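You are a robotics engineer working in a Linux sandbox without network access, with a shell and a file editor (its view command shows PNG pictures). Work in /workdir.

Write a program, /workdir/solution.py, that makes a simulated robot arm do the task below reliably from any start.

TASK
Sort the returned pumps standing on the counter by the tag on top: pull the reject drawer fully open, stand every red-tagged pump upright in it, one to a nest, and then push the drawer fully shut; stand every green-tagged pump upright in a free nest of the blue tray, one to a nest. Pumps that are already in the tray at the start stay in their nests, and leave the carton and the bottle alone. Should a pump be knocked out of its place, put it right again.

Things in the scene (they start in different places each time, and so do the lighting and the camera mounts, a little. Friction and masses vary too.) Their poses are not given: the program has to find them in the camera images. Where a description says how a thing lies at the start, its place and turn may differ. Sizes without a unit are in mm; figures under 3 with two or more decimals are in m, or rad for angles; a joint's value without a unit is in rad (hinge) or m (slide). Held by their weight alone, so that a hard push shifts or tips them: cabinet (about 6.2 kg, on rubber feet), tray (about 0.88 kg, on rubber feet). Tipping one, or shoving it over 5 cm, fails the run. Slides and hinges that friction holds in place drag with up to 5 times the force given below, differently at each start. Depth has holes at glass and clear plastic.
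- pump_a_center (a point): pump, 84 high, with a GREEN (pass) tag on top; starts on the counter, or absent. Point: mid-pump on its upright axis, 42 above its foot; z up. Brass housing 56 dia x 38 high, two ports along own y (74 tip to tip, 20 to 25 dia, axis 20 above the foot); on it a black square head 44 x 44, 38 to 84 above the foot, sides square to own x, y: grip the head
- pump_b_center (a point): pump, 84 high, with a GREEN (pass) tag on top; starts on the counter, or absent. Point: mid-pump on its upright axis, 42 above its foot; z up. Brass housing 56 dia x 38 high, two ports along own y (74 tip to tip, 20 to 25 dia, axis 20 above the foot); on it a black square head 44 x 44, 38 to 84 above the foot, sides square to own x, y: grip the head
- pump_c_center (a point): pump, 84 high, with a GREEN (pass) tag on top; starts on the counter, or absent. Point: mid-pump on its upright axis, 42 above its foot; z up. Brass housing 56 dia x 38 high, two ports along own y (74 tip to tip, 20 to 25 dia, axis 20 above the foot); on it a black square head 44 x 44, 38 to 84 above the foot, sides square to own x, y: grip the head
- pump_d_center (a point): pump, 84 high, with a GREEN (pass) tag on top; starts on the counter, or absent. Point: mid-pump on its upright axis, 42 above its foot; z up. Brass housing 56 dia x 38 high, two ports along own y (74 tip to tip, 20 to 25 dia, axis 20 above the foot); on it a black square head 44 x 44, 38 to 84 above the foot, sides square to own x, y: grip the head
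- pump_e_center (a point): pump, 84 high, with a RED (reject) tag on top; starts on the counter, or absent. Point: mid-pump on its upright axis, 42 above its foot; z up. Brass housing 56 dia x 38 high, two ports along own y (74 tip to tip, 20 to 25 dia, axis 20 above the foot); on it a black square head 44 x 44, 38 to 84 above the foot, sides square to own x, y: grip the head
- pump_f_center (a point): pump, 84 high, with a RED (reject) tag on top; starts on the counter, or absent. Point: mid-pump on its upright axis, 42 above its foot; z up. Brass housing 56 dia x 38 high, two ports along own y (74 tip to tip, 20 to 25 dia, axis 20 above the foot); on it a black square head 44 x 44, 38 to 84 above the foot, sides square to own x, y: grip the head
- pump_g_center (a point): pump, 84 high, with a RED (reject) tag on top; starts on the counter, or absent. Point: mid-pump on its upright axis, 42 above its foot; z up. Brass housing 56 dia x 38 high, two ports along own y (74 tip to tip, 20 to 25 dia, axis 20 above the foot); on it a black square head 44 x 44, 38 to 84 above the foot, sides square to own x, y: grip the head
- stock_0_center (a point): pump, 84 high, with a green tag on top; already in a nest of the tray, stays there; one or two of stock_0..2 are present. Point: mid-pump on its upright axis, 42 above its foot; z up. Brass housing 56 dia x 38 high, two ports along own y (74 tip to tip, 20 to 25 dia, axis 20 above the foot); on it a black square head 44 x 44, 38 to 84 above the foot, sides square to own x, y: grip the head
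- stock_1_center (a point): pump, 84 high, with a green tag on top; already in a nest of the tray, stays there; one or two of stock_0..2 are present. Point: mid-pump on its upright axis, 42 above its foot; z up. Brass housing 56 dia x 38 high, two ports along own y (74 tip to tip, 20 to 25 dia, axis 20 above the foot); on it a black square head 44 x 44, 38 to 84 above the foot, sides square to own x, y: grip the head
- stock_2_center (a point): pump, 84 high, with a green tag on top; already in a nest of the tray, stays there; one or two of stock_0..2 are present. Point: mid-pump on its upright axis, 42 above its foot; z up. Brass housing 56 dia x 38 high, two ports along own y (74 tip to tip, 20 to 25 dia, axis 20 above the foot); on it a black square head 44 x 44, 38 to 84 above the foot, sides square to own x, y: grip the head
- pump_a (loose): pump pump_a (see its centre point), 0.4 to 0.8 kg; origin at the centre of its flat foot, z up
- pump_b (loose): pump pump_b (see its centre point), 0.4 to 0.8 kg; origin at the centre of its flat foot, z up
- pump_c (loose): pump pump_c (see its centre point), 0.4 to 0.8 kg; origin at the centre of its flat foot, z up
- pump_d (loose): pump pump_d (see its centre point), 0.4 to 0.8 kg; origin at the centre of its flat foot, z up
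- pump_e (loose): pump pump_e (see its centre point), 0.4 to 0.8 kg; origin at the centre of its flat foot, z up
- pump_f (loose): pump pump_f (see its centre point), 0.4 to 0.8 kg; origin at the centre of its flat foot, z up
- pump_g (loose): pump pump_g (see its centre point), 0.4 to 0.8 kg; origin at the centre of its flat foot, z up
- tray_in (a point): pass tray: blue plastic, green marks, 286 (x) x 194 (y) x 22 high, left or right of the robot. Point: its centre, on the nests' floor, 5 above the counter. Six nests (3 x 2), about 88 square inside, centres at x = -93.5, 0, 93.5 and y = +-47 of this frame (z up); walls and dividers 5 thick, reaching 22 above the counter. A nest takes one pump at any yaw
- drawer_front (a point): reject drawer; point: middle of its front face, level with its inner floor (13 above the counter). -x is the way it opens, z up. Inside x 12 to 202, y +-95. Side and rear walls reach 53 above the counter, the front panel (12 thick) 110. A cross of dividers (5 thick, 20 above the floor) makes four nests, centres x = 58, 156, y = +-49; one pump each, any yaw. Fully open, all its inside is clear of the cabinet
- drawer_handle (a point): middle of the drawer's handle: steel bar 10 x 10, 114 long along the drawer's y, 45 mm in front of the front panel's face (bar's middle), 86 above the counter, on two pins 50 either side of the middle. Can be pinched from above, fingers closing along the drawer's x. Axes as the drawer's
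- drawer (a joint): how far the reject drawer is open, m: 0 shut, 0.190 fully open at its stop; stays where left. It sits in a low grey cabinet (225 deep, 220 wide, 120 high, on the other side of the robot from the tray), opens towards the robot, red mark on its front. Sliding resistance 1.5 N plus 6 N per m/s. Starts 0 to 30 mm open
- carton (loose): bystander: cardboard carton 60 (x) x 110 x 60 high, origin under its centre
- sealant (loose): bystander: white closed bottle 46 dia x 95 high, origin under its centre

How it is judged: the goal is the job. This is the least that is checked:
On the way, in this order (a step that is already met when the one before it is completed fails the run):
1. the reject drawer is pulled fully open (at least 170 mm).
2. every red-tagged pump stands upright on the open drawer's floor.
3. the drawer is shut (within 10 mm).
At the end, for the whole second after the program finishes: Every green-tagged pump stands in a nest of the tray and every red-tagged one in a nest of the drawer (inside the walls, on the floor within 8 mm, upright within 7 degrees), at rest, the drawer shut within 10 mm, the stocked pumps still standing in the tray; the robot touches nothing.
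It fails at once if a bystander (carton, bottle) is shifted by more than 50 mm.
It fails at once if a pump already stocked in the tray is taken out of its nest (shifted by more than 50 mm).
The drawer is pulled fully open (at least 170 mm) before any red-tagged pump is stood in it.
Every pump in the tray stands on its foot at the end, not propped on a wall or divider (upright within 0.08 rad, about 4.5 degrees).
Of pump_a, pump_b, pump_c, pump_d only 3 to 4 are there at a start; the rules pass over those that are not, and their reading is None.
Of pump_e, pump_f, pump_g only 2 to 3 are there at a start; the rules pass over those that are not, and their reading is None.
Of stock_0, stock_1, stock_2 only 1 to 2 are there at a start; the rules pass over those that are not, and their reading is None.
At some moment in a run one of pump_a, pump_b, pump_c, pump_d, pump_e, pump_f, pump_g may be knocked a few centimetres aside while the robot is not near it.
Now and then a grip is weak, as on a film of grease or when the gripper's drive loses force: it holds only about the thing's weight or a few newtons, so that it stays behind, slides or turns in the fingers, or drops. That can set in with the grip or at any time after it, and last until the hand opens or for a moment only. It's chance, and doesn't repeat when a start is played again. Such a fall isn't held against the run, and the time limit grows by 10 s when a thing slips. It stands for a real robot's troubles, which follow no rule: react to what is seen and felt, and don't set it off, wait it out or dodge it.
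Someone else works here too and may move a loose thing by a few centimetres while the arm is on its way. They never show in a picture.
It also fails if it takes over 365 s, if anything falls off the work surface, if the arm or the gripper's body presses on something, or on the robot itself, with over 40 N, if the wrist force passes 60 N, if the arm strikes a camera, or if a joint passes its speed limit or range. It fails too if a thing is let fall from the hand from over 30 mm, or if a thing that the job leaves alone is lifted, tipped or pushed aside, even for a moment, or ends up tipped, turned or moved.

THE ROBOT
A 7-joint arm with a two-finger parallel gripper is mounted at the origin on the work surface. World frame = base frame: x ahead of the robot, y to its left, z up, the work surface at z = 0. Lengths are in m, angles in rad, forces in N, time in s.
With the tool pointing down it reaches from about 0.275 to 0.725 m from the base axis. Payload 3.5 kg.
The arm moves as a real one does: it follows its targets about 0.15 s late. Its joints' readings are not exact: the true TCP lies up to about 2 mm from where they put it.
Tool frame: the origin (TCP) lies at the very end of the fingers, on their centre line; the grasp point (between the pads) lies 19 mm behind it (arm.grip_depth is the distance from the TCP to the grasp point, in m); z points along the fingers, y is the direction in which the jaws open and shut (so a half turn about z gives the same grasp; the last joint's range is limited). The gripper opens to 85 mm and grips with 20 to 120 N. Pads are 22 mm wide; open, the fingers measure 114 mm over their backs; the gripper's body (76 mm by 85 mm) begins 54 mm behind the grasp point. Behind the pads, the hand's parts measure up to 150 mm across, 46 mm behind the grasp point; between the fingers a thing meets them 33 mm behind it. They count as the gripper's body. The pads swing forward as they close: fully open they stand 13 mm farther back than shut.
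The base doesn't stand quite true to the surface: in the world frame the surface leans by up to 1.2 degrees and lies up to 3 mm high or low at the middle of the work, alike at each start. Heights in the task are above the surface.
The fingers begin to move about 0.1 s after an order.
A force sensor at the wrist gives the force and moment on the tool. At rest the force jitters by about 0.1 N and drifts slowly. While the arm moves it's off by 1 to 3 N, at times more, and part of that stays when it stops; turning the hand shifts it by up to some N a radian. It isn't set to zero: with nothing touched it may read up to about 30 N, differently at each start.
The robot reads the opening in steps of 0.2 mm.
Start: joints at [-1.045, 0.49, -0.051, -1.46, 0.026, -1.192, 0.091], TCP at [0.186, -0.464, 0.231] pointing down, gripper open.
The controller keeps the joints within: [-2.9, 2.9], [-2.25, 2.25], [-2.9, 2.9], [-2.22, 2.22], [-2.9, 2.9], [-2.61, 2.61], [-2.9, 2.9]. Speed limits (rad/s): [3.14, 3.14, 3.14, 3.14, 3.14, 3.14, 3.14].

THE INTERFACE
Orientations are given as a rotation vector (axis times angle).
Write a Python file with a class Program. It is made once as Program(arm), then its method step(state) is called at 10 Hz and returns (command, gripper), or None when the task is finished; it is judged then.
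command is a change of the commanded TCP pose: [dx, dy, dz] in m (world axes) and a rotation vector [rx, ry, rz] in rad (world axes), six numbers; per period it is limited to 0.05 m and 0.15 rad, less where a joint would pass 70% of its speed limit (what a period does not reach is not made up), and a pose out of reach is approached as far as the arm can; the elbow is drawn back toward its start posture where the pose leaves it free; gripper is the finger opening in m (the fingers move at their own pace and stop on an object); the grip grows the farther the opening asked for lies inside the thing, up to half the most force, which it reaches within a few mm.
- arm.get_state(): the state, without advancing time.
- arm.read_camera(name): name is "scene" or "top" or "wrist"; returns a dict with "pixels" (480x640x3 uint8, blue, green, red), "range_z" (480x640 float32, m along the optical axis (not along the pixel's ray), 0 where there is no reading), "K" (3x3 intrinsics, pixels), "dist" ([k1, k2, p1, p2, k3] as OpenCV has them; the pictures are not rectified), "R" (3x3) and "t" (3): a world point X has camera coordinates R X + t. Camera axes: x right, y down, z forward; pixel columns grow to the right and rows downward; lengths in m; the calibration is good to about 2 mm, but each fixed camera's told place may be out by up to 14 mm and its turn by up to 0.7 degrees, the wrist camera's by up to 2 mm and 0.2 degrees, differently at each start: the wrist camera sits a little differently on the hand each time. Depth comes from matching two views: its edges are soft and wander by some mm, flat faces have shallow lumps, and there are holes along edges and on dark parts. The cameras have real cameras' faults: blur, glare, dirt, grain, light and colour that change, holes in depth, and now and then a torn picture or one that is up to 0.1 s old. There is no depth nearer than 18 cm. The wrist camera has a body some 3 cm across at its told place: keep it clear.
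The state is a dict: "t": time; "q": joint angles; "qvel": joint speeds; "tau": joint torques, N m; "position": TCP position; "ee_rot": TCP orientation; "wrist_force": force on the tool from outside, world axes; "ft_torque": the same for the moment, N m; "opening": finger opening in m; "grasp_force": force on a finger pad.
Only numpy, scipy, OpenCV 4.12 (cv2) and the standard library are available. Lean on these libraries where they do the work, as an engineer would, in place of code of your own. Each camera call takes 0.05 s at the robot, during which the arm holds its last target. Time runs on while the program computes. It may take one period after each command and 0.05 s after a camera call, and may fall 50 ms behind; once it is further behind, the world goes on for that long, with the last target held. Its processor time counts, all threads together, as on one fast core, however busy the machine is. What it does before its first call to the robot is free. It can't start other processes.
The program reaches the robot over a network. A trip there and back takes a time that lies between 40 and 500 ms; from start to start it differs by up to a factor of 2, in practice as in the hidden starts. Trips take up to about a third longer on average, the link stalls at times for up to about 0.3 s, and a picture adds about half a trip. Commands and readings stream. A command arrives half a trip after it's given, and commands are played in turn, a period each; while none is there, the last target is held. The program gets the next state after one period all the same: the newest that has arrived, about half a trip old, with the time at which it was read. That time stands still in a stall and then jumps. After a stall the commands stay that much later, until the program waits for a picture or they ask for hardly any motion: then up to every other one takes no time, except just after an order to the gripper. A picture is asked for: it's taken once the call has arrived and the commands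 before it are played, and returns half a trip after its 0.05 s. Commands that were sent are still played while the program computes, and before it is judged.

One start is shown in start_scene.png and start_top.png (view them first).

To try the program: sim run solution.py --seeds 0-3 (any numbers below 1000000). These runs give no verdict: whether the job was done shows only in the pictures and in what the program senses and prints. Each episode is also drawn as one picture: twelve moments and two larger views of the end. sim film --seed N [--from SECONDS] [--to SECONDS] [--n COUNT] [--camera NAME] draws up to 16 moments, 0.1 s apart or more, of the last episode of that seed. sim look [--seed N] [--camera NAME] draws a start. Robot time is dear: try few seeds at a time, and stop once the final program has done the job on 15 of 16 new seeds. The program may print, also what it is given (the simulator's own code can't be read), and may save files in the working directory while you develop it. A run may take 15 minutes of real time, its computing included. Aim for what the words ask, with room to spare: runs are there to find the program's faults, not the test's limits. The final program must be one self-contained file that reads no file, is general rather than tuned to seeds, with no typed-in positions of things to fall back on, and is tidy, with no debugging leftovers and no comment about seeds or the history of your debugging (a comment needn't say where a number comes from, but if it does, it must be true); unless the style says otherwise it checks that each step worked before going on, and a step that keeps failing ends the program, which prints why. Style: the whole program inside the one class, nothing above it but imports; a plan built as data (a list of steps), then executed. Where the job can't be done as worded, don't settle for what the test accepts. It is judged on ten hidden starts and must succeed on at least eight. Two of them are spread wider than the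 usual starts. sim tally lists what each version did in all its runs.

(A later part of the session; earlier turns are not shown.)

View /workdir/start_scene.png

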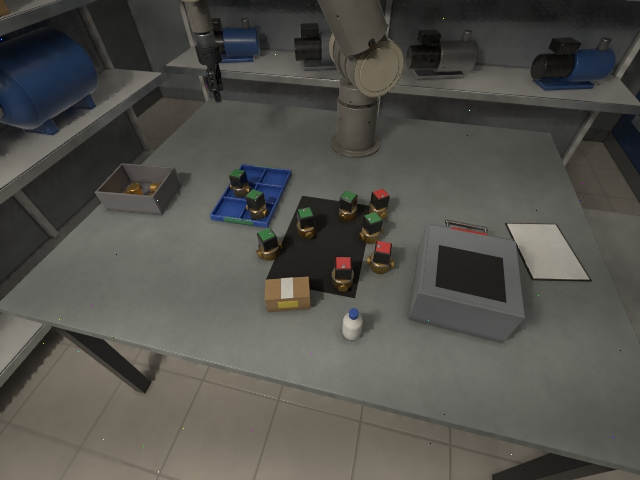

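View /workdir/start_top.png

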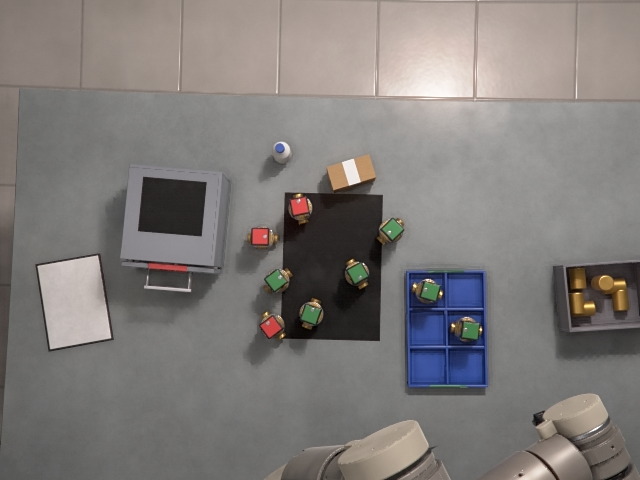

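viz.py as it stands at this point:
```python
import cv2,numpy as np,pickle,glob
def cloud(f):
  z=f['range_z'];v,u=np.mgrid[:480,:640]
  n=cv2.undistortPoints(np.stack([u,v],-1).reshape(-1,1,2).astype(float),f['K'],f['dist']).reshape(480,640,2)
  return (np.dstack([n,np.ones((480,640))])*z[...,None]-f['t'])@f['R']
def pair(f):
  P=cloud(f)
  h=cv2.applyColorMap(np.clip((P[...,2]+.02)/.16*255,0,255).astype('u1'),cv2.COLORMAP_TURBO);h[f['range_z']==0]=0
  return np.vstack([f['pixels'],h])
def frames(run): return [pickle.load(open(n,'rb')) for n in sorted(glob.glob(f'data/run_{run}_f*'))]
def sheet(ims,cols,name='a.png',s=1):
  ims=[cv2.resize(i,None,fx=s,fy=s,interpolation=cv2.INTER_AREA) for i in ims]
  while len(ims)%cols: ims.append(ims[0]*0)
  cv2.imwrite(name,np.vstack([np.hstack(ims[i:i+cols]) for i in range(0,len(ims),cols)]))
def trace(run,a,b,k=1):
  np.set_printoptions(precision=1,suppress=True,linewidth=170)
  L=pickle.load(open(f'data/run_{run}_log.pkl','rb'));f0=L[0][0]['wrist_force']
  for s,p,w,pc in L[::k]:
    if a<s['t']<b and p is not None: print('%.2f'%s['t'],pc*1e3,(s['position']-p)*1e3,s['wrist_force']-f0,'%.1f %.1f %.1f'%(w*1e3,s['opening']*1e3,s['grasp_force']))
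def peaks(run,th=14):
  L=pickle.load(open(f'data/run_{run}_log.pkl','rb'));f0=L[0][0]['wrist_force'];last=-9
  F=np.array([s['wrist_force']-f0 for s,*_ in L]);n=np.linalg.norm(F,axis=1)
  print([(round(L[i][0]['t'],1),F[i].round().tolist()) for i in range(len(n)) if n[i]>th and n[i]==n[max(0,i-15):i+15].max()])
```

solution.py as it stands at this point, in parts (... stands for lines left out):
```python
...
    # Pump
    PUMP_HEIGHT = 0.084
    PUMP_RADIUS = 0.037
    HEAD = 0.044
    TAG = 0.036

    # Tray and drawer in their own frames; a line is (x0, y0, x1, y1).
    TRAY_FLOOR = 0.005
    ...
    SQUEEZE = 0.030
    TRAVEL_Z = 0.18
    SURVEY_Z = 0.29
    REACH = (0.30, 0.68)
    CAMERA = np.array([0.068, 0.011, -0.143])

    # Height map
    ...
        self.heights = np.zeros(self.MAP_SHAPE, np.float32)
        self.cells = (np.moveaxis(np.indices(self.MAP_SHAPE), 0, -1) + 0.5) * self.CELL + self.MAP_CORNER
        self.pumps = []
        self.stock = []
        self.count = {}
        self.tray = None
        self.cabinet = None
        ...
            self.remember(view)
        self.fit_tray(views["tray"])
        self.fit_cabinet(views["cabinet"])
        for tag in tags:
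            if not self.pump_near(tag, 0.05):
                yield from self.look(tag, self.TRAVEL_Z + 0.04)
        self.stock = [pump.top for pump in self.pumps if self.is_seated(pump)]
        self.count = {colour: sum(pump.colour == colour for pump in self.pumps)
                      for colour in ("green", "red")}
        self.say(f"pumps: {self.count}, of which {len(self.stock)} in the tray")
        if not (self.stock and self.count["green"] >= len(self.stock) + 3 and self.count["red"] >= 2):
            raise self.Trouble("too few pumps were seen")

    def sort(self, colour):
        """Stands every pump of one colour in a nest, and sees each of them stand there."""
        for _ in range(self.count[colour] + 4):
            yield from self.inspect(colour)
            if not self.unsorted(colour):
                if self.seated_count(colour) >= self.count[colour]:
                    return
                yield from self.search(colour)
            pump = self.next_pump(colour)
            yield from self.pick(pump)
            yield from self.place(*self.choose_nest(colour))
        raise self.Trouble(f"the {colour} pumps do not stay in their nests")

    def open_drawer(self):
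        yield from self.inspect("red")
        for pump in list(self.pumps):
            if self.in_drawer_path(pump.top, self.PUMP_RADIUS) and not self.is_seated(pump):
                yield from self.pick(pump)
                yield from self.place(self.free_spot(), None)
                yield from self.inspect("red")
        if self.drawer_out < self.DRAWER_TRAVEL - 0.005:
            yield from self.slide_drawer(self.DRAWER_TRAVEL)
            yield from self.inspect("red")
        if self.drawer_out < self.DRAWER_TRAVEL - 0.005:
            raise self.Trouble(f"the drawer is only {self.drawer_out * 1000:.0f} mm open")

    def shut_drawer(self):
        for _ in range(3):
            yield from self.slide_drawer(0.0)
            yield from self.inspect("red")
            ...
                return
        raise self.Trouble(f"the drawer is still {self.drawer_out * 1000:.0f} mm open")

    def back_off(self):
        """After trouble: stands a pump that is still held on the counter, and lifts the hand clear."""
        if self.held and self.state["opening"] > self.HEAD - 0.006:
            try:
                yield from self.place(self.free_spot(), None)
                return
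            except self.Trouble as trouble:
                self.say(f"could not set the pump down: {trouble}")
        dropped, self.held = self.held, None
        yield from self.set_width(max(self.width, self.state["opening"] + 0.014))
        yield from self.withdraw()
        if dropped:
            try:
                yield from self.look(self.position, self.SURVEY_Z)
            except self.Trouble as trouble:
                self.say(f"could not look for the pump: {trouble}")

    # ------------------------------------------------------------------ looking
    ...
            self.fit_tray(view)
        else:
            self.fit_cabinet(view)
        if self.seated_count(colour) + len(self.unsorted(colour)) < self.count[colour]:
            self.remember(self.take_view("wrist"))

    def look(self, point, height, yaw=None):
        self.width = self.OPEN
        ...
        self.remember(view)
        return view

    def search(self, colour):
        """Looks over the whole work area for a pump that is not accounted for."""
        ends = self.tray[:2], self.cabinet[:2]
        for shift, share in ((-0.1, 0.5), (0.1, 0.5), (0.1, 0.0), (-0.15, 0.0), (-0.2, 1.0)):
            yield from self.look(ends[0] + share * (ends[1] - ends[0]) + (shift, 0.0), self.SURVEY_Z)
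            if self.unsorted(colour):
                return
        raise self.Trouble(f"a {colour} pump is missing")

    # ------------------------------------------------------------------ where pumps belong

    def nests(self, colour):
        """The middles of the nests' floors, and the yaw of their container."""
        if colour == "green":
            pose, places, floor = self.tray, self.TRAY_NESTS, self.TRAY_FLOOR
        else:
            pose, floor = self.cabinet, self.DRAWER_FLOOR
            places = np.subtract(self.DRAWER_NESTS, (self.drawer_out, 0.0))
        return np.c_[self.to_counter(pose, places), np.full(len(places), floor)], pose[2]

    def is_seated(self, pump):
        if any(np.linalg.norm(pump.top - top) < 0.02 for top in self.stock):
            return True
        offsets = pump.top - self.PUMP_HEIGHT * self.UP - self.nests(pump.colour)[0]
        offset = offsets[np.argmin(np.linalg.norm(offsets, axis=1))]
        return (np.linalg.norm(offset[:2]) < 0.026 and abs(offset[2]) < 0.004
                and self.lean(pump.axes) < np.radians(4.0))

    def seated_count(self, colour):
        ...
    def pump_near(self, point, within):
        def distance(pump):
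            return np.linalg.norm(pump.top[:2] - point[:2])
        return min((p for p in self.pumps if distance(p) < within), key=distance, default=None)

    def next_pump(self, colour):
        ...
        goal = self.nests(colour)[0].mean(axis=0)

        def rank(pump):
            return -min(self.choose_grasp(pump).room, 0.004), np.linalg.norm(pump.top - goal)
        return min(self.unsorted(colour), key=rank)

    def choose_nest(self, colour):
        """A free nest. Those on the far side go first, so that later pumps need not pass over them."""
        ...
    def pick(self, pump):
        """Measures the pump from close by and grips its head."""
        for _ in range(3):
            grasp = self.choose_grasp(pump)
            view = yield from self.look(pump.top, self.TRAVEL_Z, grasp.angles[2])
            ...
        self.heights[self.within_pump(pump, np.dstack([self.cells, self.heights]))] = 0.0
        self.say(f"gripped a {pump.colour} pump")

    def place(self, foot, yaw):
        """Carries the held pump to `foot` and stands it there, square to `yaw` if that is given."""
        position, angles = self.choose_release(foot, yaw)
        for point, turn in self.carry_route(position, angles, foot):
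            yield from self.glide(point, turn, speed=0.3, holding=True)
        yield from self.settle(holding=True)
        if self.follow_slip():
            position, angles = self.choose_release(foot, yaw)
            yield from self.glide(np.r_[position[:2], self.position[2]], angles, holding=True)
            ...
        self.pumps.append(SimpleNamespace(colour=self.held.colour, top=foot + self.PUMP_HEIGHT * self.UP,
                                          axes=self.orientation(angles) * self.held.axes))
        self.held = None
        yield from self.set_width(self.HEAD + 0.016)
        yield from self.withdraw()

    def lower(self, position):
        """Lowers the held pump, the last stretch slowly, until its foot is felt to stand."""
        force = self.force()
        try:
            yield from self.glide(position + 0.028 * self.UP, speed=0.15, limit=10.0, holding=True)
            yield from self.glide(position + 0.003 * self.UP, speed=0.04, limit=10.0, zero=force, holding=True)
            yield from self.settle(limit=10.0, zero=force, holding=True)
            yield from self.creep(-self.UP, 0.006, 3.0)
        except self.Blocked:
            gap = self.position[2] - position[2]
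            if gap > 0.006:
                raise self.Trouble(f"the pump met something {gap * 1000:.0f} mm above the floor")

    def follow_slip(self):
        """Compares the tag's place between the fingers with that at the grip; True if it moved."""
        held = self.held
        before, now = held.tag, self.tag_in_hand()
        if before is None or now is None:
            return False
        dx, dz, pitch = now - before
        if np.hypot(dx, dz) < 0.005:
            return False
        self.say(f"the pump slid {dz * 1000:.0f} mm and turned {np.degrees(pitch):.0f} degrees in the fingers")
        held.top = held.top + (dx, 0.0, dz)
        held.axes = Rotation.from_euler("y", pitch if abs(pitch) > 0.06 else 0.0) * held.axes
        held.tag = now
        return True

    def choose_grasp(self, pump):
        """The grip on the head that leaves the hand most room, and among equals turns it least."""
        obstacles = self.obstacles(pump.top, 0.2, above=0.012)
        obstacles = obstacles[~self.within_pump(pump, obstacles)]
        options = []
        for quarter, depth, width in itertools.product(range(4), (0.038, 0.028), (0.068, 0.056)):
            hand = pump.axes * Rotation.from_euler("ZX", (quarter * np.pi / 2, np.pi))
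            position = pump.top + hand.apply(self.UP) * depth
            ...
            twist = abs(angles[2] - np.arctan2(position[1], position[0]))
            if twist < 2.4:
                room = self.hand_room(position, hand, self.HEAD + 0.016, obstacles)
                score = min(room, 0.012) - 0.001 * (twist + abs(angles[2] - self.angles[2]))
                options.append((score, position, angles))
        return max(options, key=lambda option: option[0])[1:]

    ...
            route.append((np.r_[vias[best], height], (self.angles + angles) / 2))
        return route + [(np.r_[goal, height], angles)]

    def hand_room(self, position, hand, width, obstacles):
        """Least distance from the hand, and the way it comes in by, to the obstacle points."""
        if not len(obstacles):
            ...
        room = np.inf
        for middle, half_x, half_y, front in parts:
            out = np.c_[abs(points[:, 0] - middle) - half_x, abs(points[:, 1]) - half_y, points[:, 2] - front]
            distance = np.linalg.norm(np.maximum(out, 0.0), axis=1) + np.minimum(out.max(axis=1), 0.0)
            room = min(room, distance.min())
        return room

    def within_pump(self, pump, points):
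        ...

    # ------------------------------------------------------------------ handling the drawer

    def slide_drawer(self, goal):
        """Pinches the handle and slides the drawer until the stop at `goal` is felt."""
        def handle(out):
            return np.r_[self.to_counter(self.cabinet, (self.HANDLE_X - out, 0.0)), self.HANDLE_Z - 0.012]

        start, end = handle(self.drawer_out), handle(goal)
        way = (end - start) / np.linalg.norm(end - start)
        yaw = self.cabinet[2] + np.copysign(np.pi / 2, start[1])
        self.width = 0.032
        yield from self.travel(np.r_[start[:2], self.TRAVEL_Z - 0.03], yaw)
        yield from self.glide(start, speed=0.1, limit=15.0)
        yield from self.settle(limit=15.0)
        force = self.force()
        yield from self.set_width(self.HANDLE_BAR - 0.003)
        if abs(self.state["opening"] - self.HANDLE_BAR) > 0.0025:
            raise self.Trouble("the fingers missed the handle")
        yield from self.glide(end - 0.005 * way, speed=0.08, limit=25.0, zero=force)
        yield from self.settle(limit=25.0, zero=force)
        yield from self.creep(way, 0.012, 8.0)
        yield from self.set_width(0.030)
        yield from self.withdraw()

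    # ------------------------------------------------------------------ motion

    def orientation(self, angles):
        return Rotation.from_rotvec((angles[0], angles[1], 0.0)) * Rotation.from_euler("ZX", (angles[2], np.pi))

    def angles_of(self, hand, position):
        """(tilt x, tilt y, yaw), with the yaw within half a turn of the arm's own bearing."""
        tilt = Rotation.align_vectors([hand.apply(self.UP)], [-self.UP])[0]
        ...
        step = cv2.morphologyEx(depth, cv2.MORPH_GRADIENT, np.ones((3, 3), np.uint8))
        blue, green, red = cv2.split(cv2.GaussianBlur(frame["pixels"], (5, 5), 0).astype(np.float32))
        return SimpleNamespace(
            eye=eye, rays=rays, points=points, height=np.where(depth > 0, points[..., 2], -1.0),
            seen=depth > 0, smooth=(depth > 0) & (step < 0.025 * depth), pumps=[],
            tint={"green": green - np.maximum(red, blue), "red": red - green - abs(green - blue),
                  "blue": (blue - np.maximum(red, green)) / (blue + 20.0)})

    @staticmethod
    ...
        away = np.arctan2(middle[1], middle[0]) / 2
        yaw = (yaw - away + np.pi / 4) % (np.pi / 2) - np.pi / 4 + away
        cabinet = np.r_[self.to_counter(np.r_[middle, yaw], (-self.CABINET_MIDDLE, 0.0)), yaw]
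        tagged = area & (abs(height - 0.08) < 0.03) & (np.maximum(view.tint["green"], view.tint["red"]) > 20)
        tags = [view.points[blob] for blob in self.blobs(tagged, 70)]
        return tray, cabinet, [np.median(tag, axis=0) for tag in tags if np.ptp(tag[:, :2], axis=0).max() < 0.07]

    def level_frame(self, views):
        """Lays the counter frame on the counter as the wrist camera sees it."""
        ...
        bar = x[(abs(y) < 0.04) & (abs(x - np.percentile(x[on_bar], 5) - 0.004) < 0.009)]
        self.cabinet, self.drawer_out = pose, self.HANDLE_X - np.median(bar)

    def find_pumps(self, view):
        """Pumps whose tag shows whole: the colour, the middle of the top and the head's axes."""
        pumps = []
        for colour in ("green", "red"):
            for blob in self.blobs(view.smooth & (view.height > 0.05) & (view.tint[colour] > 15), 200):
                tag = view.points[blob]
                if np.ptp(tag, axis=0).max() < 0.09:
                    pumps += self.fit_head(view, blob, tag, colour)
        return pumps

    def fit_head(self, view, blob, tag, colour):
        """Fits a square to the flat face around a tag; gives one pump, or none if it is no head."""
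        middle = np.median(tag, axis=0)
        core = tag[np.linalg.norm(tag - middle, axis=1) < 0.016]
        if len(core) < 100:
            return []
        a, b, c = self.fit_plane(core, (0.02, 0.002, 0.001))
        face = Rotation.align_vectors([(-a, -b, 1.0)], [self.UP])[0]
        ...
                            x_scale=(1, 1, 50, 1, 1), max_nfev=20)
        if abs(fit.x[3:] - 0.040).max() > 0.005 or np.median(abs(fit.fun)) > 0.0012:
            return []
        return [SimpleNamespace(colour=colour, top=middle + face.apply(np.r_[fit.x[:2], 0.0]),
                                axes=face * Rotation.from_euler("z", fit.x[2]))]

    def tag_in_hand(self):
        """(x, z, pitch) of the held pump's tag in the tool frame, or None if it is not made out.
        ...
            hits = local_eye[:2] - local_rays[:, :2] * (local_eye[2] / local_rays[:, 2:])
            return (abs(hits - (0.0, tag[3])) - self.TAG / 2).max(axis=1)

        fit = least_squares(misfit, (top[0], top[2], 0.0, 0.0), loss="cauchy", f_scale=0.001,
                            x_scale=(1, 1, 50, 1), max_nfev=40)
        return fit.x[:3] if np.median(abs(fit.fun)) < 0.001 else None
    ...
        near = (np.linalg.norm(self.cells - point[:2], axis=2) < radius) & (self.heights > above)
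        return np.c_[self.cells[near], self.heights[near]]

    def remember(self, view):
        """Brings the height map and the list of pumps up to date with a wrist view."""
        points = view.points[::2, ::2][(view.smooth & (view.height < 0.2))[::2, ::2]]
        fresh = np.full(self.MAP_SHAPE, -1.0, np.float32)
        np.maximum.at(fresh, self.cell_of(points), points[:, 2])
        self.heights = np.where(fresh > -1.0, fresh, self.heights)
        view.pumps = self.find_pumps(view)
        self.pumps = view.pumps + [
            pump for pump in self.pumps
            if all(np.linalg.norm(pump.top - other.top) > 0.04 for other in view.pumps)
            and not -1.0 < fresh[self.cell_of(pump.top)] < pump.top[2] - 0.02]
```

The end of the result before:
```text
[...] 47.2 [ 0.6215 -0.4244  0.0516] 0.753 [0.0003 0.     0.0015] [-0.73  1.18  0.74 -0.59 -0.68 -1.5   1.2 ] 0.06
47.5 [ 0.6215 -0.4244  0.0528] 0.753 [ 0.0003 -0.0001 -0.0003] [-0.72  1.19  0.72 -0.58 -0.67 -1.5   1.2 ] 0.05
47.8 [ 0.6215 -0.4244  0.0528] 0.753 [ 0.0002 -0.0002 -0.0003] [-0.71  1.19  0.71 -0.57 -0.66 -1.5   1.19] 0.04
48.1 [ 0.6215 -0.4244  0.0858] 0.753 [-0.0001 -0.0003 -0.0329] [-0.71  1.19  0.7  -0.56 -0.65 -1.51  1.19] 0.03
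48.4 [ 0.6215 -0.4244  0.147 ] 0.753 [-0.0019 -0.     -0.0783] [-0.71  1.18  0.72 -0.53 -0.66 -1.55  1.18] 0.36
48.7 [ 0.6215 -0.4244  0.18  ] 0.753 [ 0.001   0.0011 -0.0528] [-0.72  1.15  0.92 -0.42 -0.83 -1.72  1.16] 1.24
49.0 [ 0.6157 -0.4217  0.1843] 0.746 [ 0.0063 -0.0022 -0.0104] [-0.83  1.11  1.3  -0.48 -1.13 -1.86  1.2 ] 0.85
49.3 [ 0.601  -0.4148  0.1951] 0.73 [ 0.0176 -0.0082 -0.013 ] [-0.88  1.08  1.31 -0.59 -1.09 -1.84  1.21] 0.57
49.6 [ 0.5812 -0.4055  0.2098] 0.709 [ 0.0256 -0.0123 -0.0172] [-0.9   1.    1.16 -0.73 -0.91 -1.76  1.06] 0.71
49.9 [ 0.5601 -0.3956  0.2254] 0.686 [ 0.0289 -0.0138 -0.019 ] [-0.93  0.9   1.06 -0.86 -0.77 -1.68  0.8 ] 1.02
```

```bash
cd /workdir; python3 - <<'E'
import re
s=open('solution.py').read()
def method(name,new):
    global s
    m=re.search(r'^    def %s\(.*?(?=^    def |^    @|^    # ---|\Z)'%name,s,re.S|re.M)
    assert m,name
    s=s[:m.start()]+new.strip('\n')+'\n\n'+s[m.end():]
def rep(a,b):
    global s
    assert s.count(a)==1,(a,s.count(a))
    s=s.replace(a,b)

rep('''    REACH = (0.30, 0.68)
''','''    REACH = (0.30, 0.68)        # radii within which the hand travels and looks
    SHOULDER = np.array([0.0, 0.0, 0.345])
    WRIST_TO_TCP = 0.361
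    STRETCH = 0.74              # shoulder to wrist; beyond it the elbow is nearly straight
    OUTWARD = np.radians(14)    # lean of the hand that takes it to far places
''')
rep('''    HEAD = 0.044
''','''    HEAD = 0.044
    FALLEN = np.radians(35)     # a pump that leans more is first stood up on the counter
''')
rep('''        self.stock = []
''','''        self.lost = []              # where pumps were last known before they went missing
        self.stock = []
''')
rep('''        for tag in tags:
            if not self.pump_near(tag, 0.05):
                yield from self.look(tag, self.TRAVEL_Z + 0.04)
        self.stock = [pump.top for pump in self.pumps if self.is_seated(pump)]
''','''        for tag in tags:
            if not self.pump_near(tag, 0.05):
                yield from self.look(tag, self.TRAVEL_Z + 0.04)
        yield from self.read_tags()
        self.stock = [pump.top for pump in self.pumps if pump.colour == "green" and self.is_seated(pump)]
''')
method('sort','''
    def sort(self, colour):
        """Stands every pump of one colour in a nest, and sees each of them stand there."""
        for _ in range(self.count[colour] + 4):
            yield from self.inspect(colour)
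            if not self.unsorted(colour):
                if self.seated_count(colour) >= self.count[colour]:
                    return
                yield from self.search(colour)
                if not self.unsorted(colour):
                    continue
            pump = self.next_pump(colour)
            if self.lean(pump.axes) > self.FALLEN:
                yield from self.set_aside(pump)
            else:
                nest, yaw = self.choose_nest(colour, pump)
                yield from self.pick(pump, nest)
                yield from self.place(nest, yaw)
        raise self.Trouble(f"the {colour} pumps do not stay in their nests")

    def set_aside(self, pump):
        """Stands a pump on a free part of the counter."""
        yield from self.pick(pump)
        spot = self.free_spot()
        yield from self.place(spot)
        yield from self.look(spot, self.TRAVEL_Z)
''')
rep('''                yield from self.pick(pump)
                yield from self.place(self.free_spot(), None)
                yield from self.inspect("red")
''','''                yield from self.set_aside(pump)
''')
rep('''            if self.in_drawer_path(pump.top, self.PUMP_RADIUS) and not self.is_seated(pump):
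''','''            if self.drawer_out < self.DRAWER_TRAVEL - 0.005 and self.in_drawer_path(pump.top, self.PUMP_RADIUS):
''')
method('back_off','''
    def back_off(self):
        """After trouble: stands a pump that is still held on the counter, and lifts the hand clear."""
        for _ in range(2):
            if self.held and self.state["opening"] > self.HEAD - 0.006:
                try:
                    yield from self.place(self.free_spot())
                    return
                except self.Trouble as trouble:
                    self.say(f"could not set the pump down: {trouble}")
        if self.held:
            self.lost.append(self.measured_pose()[0])
            self.held = None
        yield from self.set_width(max(self.width, self.state["opening"] + 0.014))
        yield from self.withdraw()
''')
rep('''        if self.seated_count(colour) + len(self.unsorted(colour)) < self.count[colour]:
            self.remember(self.take_view("wrist"))
''','')
method('search','''
    def search(self, colour):
        """Looks for a pump that is not accounted for: where one was lost, then over the work area."""
        tray, cabinet = self.tray[:2], self.cabinet[:2]
        places = self.lost[:-3:-1] + [
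            tray + share * (cabinet - tray) + (shift, 0.0)
            for shift, share in ((0.0, 0.0), (0.1, 0.4), (-0.1, 0.4), (-0.15, 1.0), (0.1, 0.8), (-0.15, 0.0))]
        for place in places:
            view = yield from self.look(place, self.SURVEY_Z - 0.03)
            yield from self.read_tags()
            if self.seated_count(colour) + len(self.unsorted(colour)) < self.count[colour]:
                self.pumps += self.find_fallen(view, colour)[:1]
            if self.unsorted(colour) or self.seated_count(colour) >= self.count[colour]:
                return
        raise self.Trouble(f"a {colour} pump is missing")

    def read_tags(self):
        """Looks from other sides at pumps whose colour was lost in glare."""
        for shift in ((0.0, 0.0), (-0.09, 0.09), (-0.09, -0.09), (0.09, 0.0)):
            for top in [pump.top for pump in self.pumps if pump.colour is None]:
                yield from self.look(top[:2] + shift, self.TRAVEL_Z + 0.04)
        if any(pump.colour is None for pump in self.pumps):
            raise self.Trouble("a pump's tag cannot be read")
''')
rep('''np.radians(4.0))''','''np.radians(3.0))''')
method('choose_nest','''
    def choose_nest(self, colour, pump):
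        """A free nest in easy reach. The far side goes first, so that later pumps need not pass over it."""
        nests, yaw = self.nests(colour)
        others = [other.top[:2] for other in self.pumps if other is not pump]
        free = []
        for nest in nests:
            floor = self.obstacles(nest, 0.03)
            floor = floor[~self.within_pump(pump, floor)]
            taken = any(np.linalg.norm(top - nest[:2]) < 0.06 for top in others)
            if not taken and np.sum(floor[:, 2] > nest[2] + 0.015) < 20:
                free.append(nest)
        if not free:
            raise self.Trouble("no nest is free")
        needed = max(self.count[colour] - self.seated_count(colour), 1)
        free.sort(key=lambda nest: np.linalg.norm(nest[:2]))
        return max(free[:needed], key=lambda nest: abs(nest[1])), yaw
''')
method('pick','''
    def pick(self, pump, goal=None):
        """Measures the pump from above and again just before the fingers go down; grips its head."""
        grasp = self.choose_grasp(pump, goal)
        view = yield from self.look(pump.top, max(self.TRAVEL_Z, pump.top[2] + 0.09), grasp.angles[2])
        pump = self.find_again(pump, view)
        for _ in range(4):
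            grasp = self.choose_grasp(pump, goal)
            if grasp.room < -0.002:
                raise self.Trouble("there is no room for the fingers")
            hand = self.orientation(grasp.angles)
            ready = grasp.position - 0.085 * hand.apply(self.UP)
            self.width = grasp.width
            if np.linalg.norm(np.r_[ready[:2] - self.position[:2], 0.1 * (grasp.angles - self.angles)]) > 0.02:
                yield from self.glide(np.r_[ready[:2], max(self.position[2], self.TRAVEL_Z)], grasp.angles)
            yield from self.glide(ready, grasp.angles, speed=0.25)
            yield from self.settle()
            if self.lean(pump.axes) > self.FALLEN:
                break
            view = self.take_view("wrist")
            self.remember(view)
            before, pump = pump, self.find_again(pump, view)
            room = self.hand_room(grasp.position, hand, grasp.width, self.obstacles_around(pump))
            if np.linalg.norm(pump.top - before.top) < 0.003 and room > min(grasp.room - 0.003, 0.003):
                break
            yield from self.withdraw()
        else:
            raise self.Trouble("the pump does not stay where it was seen")
        yield from self.glide(grasp.position, speed=0.1, limit=15.0)
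        yield from self.settle(limit=15.0)
        yield from self.set_width(self.SQUEEZE)
        if not self.HEAD - 0.005 < self.state["opening"] < grasp.width - 0.006:
            raise self.Trouble(f"the fingers closed to {self.state['opening'] * 1000:.0f} mm on the head")
        self.held = SimpleNamespace(top=hand.inv().apply(pump.top - grasp.position) * (1.0, 0.0, 1.0),
                                    axes=hand.inv() * pump.axes, colour=pump.colour,
                                    sure=self.lean(pump.axes) == 0.0)
        self.held.tag = self.tag_in_hand()
        self.pumps = [other for other in self.pumps if other is not pump]
        self.heights[self.within_pump(pump, np.dstack([self.cells, self.heights]))] = 0.0
        self.say(f"gripped a {pump.colour} pump")

    def find_again(self, pump, view):
        """The same pump as a new view shows it."""
        self.pumps = [other for other in self.pumps if other is not pump]
        fallen = self.find_fallen(view, pump.colour) if self.lean(pump.axes) > self.FALLEN else []
        self.pumps += fallen
        seen = [other for other in view.pumps + fallen if other.colour == pump.colour
                and np.linalg.norm(other.top - pump.top) < 0.08 and not self.is_seated(other)]
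        if not seen:
            self.lost.append(pump.top)
            raise self.Trouble(f"the {pump.colour} pump is no longer where it was")
        return min(seen, key=lambda other: np.linalg.norm(other.top - pump.top))
''')
rep("def place(self, foot, yaw):","def place(self, foot, yaw=None):")
rep('''        yield from self.set_width(self.HEAD + 0.016)
''','''        yield from self.set_width(self.state["opening"] + 0.016)
''')
method('lower','''
    def lower(self, position):
        """Lowers the held pump until its foot is felt to stand; more slowly if its seat in the hand is unsure."""
        guard = dict(limit=10.0, zero=self.force(), holding=True)
        above, speed = (0.026, 0.025) if self.held.sure else (0.03, 0.009)
        try:
            yield from self.glide(position + above * self.UP, speed=0.12, **guard)
            yield from self.glide(position + 0.003 * self.UP, speed=speed, **guard)
            yield from self.settle(**guard)
            yield from self.creep(-self.UP, 0.006 if self.held.sure else 0.014, 3.0)
        except self.Blocked:
            gap = self.position[2] - position[2]
            if gap > (0.006 if self.held.sure else 0.012):
                raise self.Trouble(f"the pump met something {gap * 1000:.0f} mm above the floor")
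''')
method('follow_slip','''
    def follow_slip(self):
        """Compares the tag's place between the fingers with that at the grip; True if it moved."""
        held = self.held
        before, now = held.tag, self.tag_in_hand()
        if before is None or now is None:
            held.sure = False
            return False
        dx, dz, pitch = now - before
        if abs(pitch) < np.radians(9):
            # The camera is sure only across its line of sight: read that as a slide along the fingers.
            sight = held.top - self.CAMERA
            dx, dz, pitch = 0.0, dz - dx * sight[2] / sight[0], 0.0
            if abs(dz) < 0.0025:
                return False
        self.say(f"the pump slid {dz * 1000:.0f} mm and turned {np.degrees(pitch):.0f} degrees in the fingers")
        held.top = held.top + (dx, 0.0, dz)
        held.axes = Rotation.from_euler("y", pitch) * held.axes
        held.tag, held.sure = now, False
        return True
''')
method('choose_grasp','''
    def choose_grasp(self, pump, goal=None):
        """The grip on the head that leaves the hand most room and is easy to reach.

        The hand may lean about the jaws' axis: outward for a far pump or goal, and for a fallen
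        pump by about half of the turn that will stand it up.
        """
        obstacles = self.obstacles_around(pump)
        pitches, depths, widths = (0.0, self.OUTWARD), (0.019, 0.010), (0.068, 0.056)
        if self.lean(pump.axes) > self.FALLEN:
            pitches, depths, widths = np.radians([-50, -40, -25, 0, 25, 40, 50]), (0.019, 0.012), (0.072, 0.060)
        elif goal is not None and self.overreach(goal + 0.16 * self.UP, self.orientation(np.zeros(3))) > 0.0:
            pitches = (self.OUTWARD,)
        options = []
        for quarter, pitch in itertools.product(range(4), pitches):
            hand = pump.axes * Rotation.from_euler("ZXY", (quarter * np.pi / 2, np.pi, pitch))
            angles = self.angles_of(hand, pump.top)
            twist, tilt = abs(angles[2] - np.arctan2(pump.top[1], pump.top[0])), np.linalg.norm(angles[:2])
            if twist > 2.5 or tilt > np.radians(65):
                continue
            for depth, width in itertools.product(depths, widths):
                position = pump.top - pump.axes.apply(self.UP) * depth + hand.apply(self.UP) * self.arm.grip_depth
                room = self.hand_room(position, hand, width, obstacles)
                score = (min(room, 0.010) + 0.2 * (depth + width) - 0.001 * twist - 0.01 * (tilt ** 2 + pitch ** 2)
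                         - 0.003 * (pitch == self.OUTWARD) - 0.3 * self.overreach(position + 0.1 * self.UP, hand))
                options.append(SimpleNamespace(position=position, angles=angles, width=width, room=room, score=score))
        if not options:
            raise self.Trouble("the pump's head faces away from any grip")
        return max(options, key=lambda option: option.score)
''')
rep('''                score = min(room, 0.012) - 0.001 * (twist + abs(angles[2] - self.angles[2]))
''','''                score = (min(room, 0.012) - 0.001 * (twist + abs(angles[2] - self.angles[2]))
                         - 0.3 * self.overreach(position + 0.11 * self.UP, hand))
''')
rep('''    def hand_room(self''','''    def overreach(self, position, hand):
        """How much farther than is comfortable the arm must stretch for a pose."""
        wrist = position - self.WRIST_TO_TCP * hand.apply(self.UP)
        return max(np.linalg.norm(wrist - self.SHOULDER) - self.STRETCH, 0.0)

    def obstacles_around(self, pump):
        """All that stands around a pump; for a fallen one, the counter too."""
        points = self.obstacles(pump.top, 0.18, above=-1.0 if self.lean(pump.axes) > self.FALLEN else 0.012)
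        points[self.within_pump(pump, points), 2] = 0.0
        return points

    def hand_room(self''')
method('slide_drawer','''
    def slide_drawer(self, goal):
        """Takes the handle between the fingers and slides the drawer until the stop at `goal` is felt."""
        def handle(out):
            return np.r_[self.to_counter(self.cabinet, (self.HANDLE_X - out, 0.0)), self.HANDLE_Z - 0.014]

        start, end = handle(self.drawer_out), handle(goal)
        way = (end - start) / np.linalg.norm(end - start)
        side, yaw = np.sign(start[1]), self.cabinet[2]
        lean = side * self.OUTWARD * (self.overreach(handle(0.0) + 0.08 * self.UP, self.orientation(np.zeros(3))) > 0.0)
        angles = np.array([lean * np.cos(yaw), lean * np.sin(yaw), yaw + side * np.pi / 2])
        self.width = 0.032
        yield from self.glide(start + 0.08 * self.UP, angles)
        yield from self.settle()
        yield from self.glide(start, speed=0.1, limit=15.0)
        yield from self.settle(limit=15.0)
        guard = dict(limit=20.0, zero=self.force())
        yield from self.set_width(self.HANDLE_BAR - 0.004)
        if self.state["opening"] < self.HANDLE_BAR - 0.003 or self.state["opening"] > self.HANDLE_BAR + 0.003:
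            raise self.Trouble("the fingers missed the handle")
        # With a little play the rails guide the drawer, and the stiff arm cannot strain against them.
        self.width = self.HANDLE_BAR + 0.001
        yield from self.glide(end - 0.005 * way, speed=0.07, **guard)
        yield from self.settle(**guard)
        yield from self.creep(way, 0.014, 6.0)
        yield from self.set_width(0.030)
        yield from self.withdraw()
''')
rep('''            eye=eye, rays=rays,''','''            frame=frame, depth=depth, eye=eye, rays=rays,''')
rep('''                  "blue": (blue''','''                  "brass": (np.minimum(red, green) - blue) / (red + 20.0),
                  "blue": (blue''')
rep('''        tagged = area & (abs(height - 0.08) < 0.03) & (np.maximum(view.tint["green"], view.tint["red"]) > 20)
        tags = [view.points[blob] for blob in self.blobs(tagged, 70)]
        return tray, cabinet, [np.median(tag, axis=0) for tag in tags if np.ptp(tag[:, :2], axis=0).max() < 0.07]
''','''        along, across = np.moveaxis(self.to_local(cabinet, view.points[..., :2]), -1, 0)
        area &= (np.hypot(x, y) < 0.8) & ~((abs(across) < 0.125) & (along > -0.1) & (along < 0.26))
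        tinted = np.maximum(view.tint["green"], view.tint["red"]) > 20
        heads = area & (height < 0.11) & (height > np.where(tinted, 0.05, 0.07))
        heads = [view.points[blob] for blob in self.blobs(heads, 70)]
        return tray, cabinet, [np.median(head, axis=0) for head in heads if np.ptp(head[:, :2], axis=0).max() < 0.08]
''')
method('find_pumps','''
    def find_pumps(self, view):
        """Pumps whose top shows whole, found by its colour or, as glare can hide that, by its shape."""
        normals = np.cross(*(cv2.Sobel(view.points, -1, dx, 1 - dx, ksize=5) for dx in (0, 1)))
        level = normals[..., 2] ** 2 > 0.7 * np.einsum("ijk,ijk->ij", normals, normals)
        masks = [(view.height > 0.05) & (np.maximum(view.tint["green"], view.tint["red"]) > 15),
                 (view.height > 0.068) & (view.height < 0.114) & level]
        pumps = []
        for mask in masks:
            for blob in self.blobs(self.morph(mask & view.smooth, cv2.MORPH_OPEN, 3), 200):
                face = view.points[blob]
                known = any(np.linalg.norm(pump.top - face.mean(axis=0)) < 0.03 for pump in pumps)
                if np.ptp(face, axis=0).max() < 0.09 and not known:
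                    pumps += self.fit_head(view, blob, face)
        return pumps
''')
rep("def fit_head(self, view, blob, tag, colour):","def fit_head(self, view, blob, tag):")
rep('''        return [SimpleNamespace(colour=colour, top=middle + face.apply(np.r_[fit.x[:2], 0.0]),
                                axes=face * Rotation.from_euler("z", fit.x[2]))]
''','''        colour = next((name for name in ("green", "red") if np.median(view.tint[name][window][flat]) > 12), None)
        return [SimpleNamespace(colour=colour, top=middle + face.apply(np.r_[fit.x[:2], 0.0]),
                                axes=face * Rotation.from_euler("z", fit.x[2]))]

    def find_fallen(self, view, colour):
        """Pumps that lie on their side: their shape is fitted around brass that no known pump explains."""
        mask = view.smooth & (view.height > 0.025) & (view.height < 0.11)
        for pump in self.pumps:
            mask[mask] = ~self.within_pump(pump, view.points[mask])
        points, fallen = view.points[mask], []
        for blob in self.blobs(self.morph(mask & (view.tint["brass"] > 0.2), cv2.MORPH_OPEN, 3), 250)[:4]:
            brass = np.median(view.points[blob], axis=0)
            near = points[np.linalg.norm(points - brass, axis=1) < 0.07]
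            if any(self.within_pump(pump, brass) for pump in fallen) or len(near) < 600:
                continue
            near = near[::len(near) // 250].astype(float)

            def misfit(pose):
                return self.pump_distance((near - pose[:3]) @ Rotation.from_rotvec(pose[3:]).as_matrix())

            starts = [Rotation.from_euler("ZYZ", (eighth * np.pi / 4, np.pi / 2, roll))
                      for eighth in range(8) for roll in np.arange(6) * np.pi / 6]
            starts = [np.r_[brass - 0.022 * self.UP - 0.02 * axes.apply(self.UP), axes.as_rotvec()] for axes in starts]
            starts.sort(key=lambda pose: np.minimum(abs(misfit(pose)), 0.012).sum())
            fit = min((least_squares(misfit, pose, loss="cauchy", f_scale=0.002, x_scale=(1, 1, 1, 30, 30, 30),
                                     max_nfev=30) for pose in starts[:10]), key=lambda fit: fit.cost)
            axes = Rotation.from_rotvec(fit.x[3:])
            on_head = ((near - fit.x[:3]) @ axes.apply(self.UP) > 0.045) & (abs(fit.fun) < 0.002)
            if np.mean(abs(fit.fun) < 0.002) > 0.7 and on_head.mean() > 0.15 and self.lean(axes) > self.FALLEN:
                fallen.append(SimpleNamespace(colour=colour, axes=axes,
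                                              top=fit.x[:3] + self.PUMP_HEIGHT * axes.apply(self.UP)))
        return fallen

    def pump_distance(self, points):
        """Signed distance of points, given in a pump's own frame, from its housing, ports and head."""
        x, y, z = points.T
        parts = ((np.hypot(x, y) - 0.028, abs(z - 0.019) - 0.019),
                 (np.hypot(x, z - 0.020) - 0.011, abs(y) - self.PUMP_RADIUS),
                 (abs(x) - self.HEAD / 2, abs(y) - self.HEAD / 2, abs(z - 0.061) - 0.023))
        return np.min([self.box_distance(np.array(part).T) for part in parts], axis=0)

    @staticmethod
    def box_distance(beyond):
        """Signed distance from a box, given how far each point lies beyond its faces along each axis."""
        return np.linalg.norm(np.maximum(beyond, 0.0), axis=1) + np.minimum(beyond.max(axis=1), 0.0)
''')
rep('''            distance = np.linalg.norm(np.maximum(out, 0.0), axis=1) + np.minimum(out.max(axis=1), 0.0)
            room = min(room, distance.min())
''','''            room = min(room, self.box_distance(out).min())
''')
rep('''        fit = least_squares(misfit, (top[0], top[2], 0.0, 0.0), loss''','''        normal = self.held.axes.apply(self.UP)
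        fit = least_squares(misfit, (top[0], top[2], np.arctan2(-normal[0], -normal[2]), 0.0), loss''')
method('remember','''
    def remember(self, view):
        """Brings the height map and the list of pumps up to date with a wrist view."""
        points = view.points[::2, ::2][(view.smooth & (view.height < 0.25))[::2, ::2]]
        fresh = np.full(self.MAP_SHAPE, -1.0, np.float32)
        np.maximum.at(fresh, self.cell_of(points), points[:, 2])
        self.heights = np.where(fresh > -1.0, fresh, self.heights)
        view.pumps = self.find_pumps(view)
        for pump in view.pumps:
            known = self.pump_near(pump.top, 0.05)
            if known and pump.colour is None:
                pump.colour = known.colour
        unseen = [pump for pump in self.pumps
                  if all(np.linalg.norm(pump.top - other.top) > 0.05 for other in view.pumps)]
        self.pumps = list(view.pumps)
        for pump in unseen:
            if self.sees_through(view, pump.top - 0.01 * pump.axes.apply(self.UP)):
                self.lost.append(pump.top)
            else:
                self.pumps.append(pump)

    def sees_through(self, view, point):
        """Whether a view shows empty space at a point."""
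        frame = view.frame
        local = frame["R"] @ (self.level.apply(point) + self.origin) + frame["t"]
        if local[2] < np.linalg.norm(local[:2]):
            return False
        column, row = cv2.projectPoints(local[None], np.zeros(3), np.zeros(3), frame["K"], frame["dist"])[0].ravel()
        rows, columns = view.depth.shape
        return 0 <= row < rows and 0 <= column < columns and view.depth[int(row), int(column)] > local[2] + 0.01
''')
rep('''        return min((p for p in self.pumps if distance(p) < within)''','''        return min((pump for pump in self.pumps if distance(pump) < within)''')
open('solution.py','w').write(s.rstrip()+'\n')
E
cat > off2.py <<'E'
from viz import *
import solution,time,sys
from types import SimpleNamespace as NS
np.set_printoptions(precision=1,suppress=True,linewidth=170)
for run in sys.argv[1:]:
  p=solution.Program(NS(grip_depth=.0187))
  F=frames(run)
  print(p.rough_layout(p.make_view('top',F[0]['f']))[2])
  for d in F[1:]:
    if d['held']: continue
    p.level,p.origin=F[-1]['level'],F[-1]['origin']
    t=time.time();v=p.make_view('wrist',d['f']);p.remember(v);t1=time.time();fl=p.find_fallen(v,'x')
    print('%.1f'%d['t'],'%.2f %.2f'%(t1-t,time.time()-t1),len(p.pumps),len(fl),*[(str(q.colour)[0]+str(q.top*1e3)) for q in v.pumps])
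E
python3 off2.py 248568 55667
```

```text
[array([ 0.5, -0.2,  0.1], dtype=float32), array([ 0.4, -0.2,  0.1], dtype=float32), array([ 0.6, -0.3,  0.1], dtype=float32), array([ 0.5, -0.4,  0.1], dtype=float32), array([0.5, 0.2, 0.1], dtype=float32), array([0.7, 0.2, 0.1], dtype=float32), array([ 0.7, -0.1,  0.1], dtype=float32), array([0.8, 0.1, 0.1], dtype=float32)]
4.3 0.14 0.98 4 1 g[ 619.1 -332.    90.5] g[ 525.8 -425.1   90.4] N[ 425.8 -155.1   85.6] N[ 521.1 -175.8   85.7]
6.7 0.08 0.02 7 0 g[686.3 160.8  85.2] g[ 660.9 -109.4   84.9] g[ 521.3 -174.4   85.1] r[ 426.1 -154.5   84.7] N[534.8 157.9  85.2]
9.3 0.05 0.01 7 0 g[686.9 161.8  85.3] r[536.2 159.2  85.1]
11.2 0.03 0.01 7 0
14.8 0.09 0.97 7 1 g[ 619.1 -332.    90.7] g[ 525.6 -425.3   90.5] g[ 521.3 -175.6   85.8] r[ 425.6 -155.8   85.9]
17.2 0.11 0.02 7 0 g[ 619.6 -332.    90.6] g[ 522.3 -176.1   85.5] r[ 426.1 -155.3   85.7]
31.1 0.10 1.26 7 1 g[ 618.9 -332.2   90.6] g[ 525.7 -425.3   90.4] g[ 435.7 -430.4   90.6] r[ 424.7 -156.3   86.7]
33.7 0.06 0.29 7 1 g[ 662.4 -110.5   85.7]
51.6 0.10 1.13 8 1 g[ 619.2 -426.3   90.2] g[ 619.  -331.9   90.4] g[ 525.5 -425.5   90.3] g[ 436.1 -430.4   90.4] r[ 424.8 -155.3   86.3]
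54.6 0.08 0.02 8 0 g[687.3 160.5  85.4] r[536.7 156.9  85.6]
68.8 0.13 0.90 9 1 g[ 619.  -332.2   90.5] g[ 616.3 -422.2   90.3] g[ 525.1 -333.6   90.7] g[ 525.5 -425.4   90.4] g[ 436.2 -430.2   90.6] r[ 424.8 -157.5   86.9]
72.7 0.05 0.01 9 0 r[536.6 159.2  85.1]
88.1 0.06 0.02 9 0 r[536.8 159.4  85.1]
89.8 0.06 0.02 9 0 r[537.1 158.8  85.2]
92.0 0.04 0.02 8 0 r[536.5 157.4  85.5]
105.7 0.06 0.02 8 0 r[415.4 456.5  97.7]
109.1 0.07 0.01 8 0 r[ 425.9 -154.3   85.4]
123.6 0.08 0.02 9 0 r[409.4 358.7  97.6] r[415.6 456.5  97.6]
141.9 0.05 0.01 7 0
145.8 0.11 1.03 6 1 g[ 619.1 -332.2   90.6] g[ 616.3 -422.    90.3] g[ 525.8 -333.5   90.6] g[ 525.3 -425.3   90.6] g[ 436.  -430.7   90.6]
[array([0.5, 0.3, 0.1], dtype=float32), array([0.4, 0.4, 0.1], dtype=float32), array([ 0.5, -0.1,  0.1], dtype=float32), array([0.6, 0.2, 0.1], dtype=float32), array([0.4, 0.2, 0.1], dtype=float32), array([ 0.4, -0.1,  0.1], dtype=float32), array([0.7, 0. , 0.1], dtype=float32), array([0.8, 0.1, 0.1], dtype=float32)]
4.7 0.11 0.57 2 0 r[535.1 -82.3  84.7] g[ 458.8 -147.    84.7]
7.2 0.12 0.02 5 0 g[582.6 173.6  84.5] r[535.  -80.2  84.6] g[ 458.4 -144.2   84.9] g[486.3 306.1  90. ] g[411.9 147.3  84.7]
9.7 0.07 0.01 6 0 g[583.6 175.3  85.1] g[487.4 308.5  90. ] g[411.4 149.7  85.1] g[389.5 401.6  89.7]
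13.0 0.09 0.03 7 0 r[691.3   9.7  84.9]
15.5 0.07 0.01 7 0 g[583.8 175.4  85.1] g[487.6 307.8  90.1] g[411.7 148.9  84.7] g[389.  401.2  89.6]
17.8 0.10 0.02 7 0 r[689.8  12.1  84.9] g[584.  173.8  84.6] g[486.7 305.9  90. ]
32.0 0.09 0.01 7 0 g[574.4 399.5  89.8] g[487.5 308.1  90.1] g[411.8 148.8  84.9] g[388.2 401.5  89.6]
34.1 0.07 0.01 7 0 g[410.5 146.8  84.3]
50.3 0.08 0.01 7 0 g[574.2 399.5  90. ] g[487.5 308.   90.2] g[479.4 410.6  90. ] g[387.8 401.8  89.7]
53.4 0.08 0.02 7 0 r[533.5 -82.6  84.1] g[ 457.8 -146.3   84.3]
70.9 0.09 0.01 8 0 g[574.4 399.7  89.9] g[487.2 308.1  90.1] g[479.5 410.6  89.9] g[391.7 309.7  89.9] g[388.4 401.8  89.6]
74.5 0.07 0.64 8 0 r[534.9 -83.1  84.6]
94.0 0.05 0.89 8 0 r[535.2 -82.8  84.5]
95.7 0.06 0.55 7 0 r[534.1 -82.1  84.4]
98.0 0.05 0.02 7 0 r[535.3 -81.6  84.4]
112.0 0.05 0.61 7 0 r[ 465.7 -335.    97.5]
114.5 0.06 0.04 7 0 r[691.3   9.3  84.7]
129.3 0.07 0.66 8 0 r[ 465.2 -334.9   97.3] r[ 460.1 -237.    97.5]
147.2 0.05 0.59 6 0
151.0 0.09 0.01 6 0 g[574.2 399.6  89.8] g[487.4 308.1  90. ] g[479.6 410.8  89.7] g[392.3 309.6  89.9] g[387.8 401.8  89.5]
```

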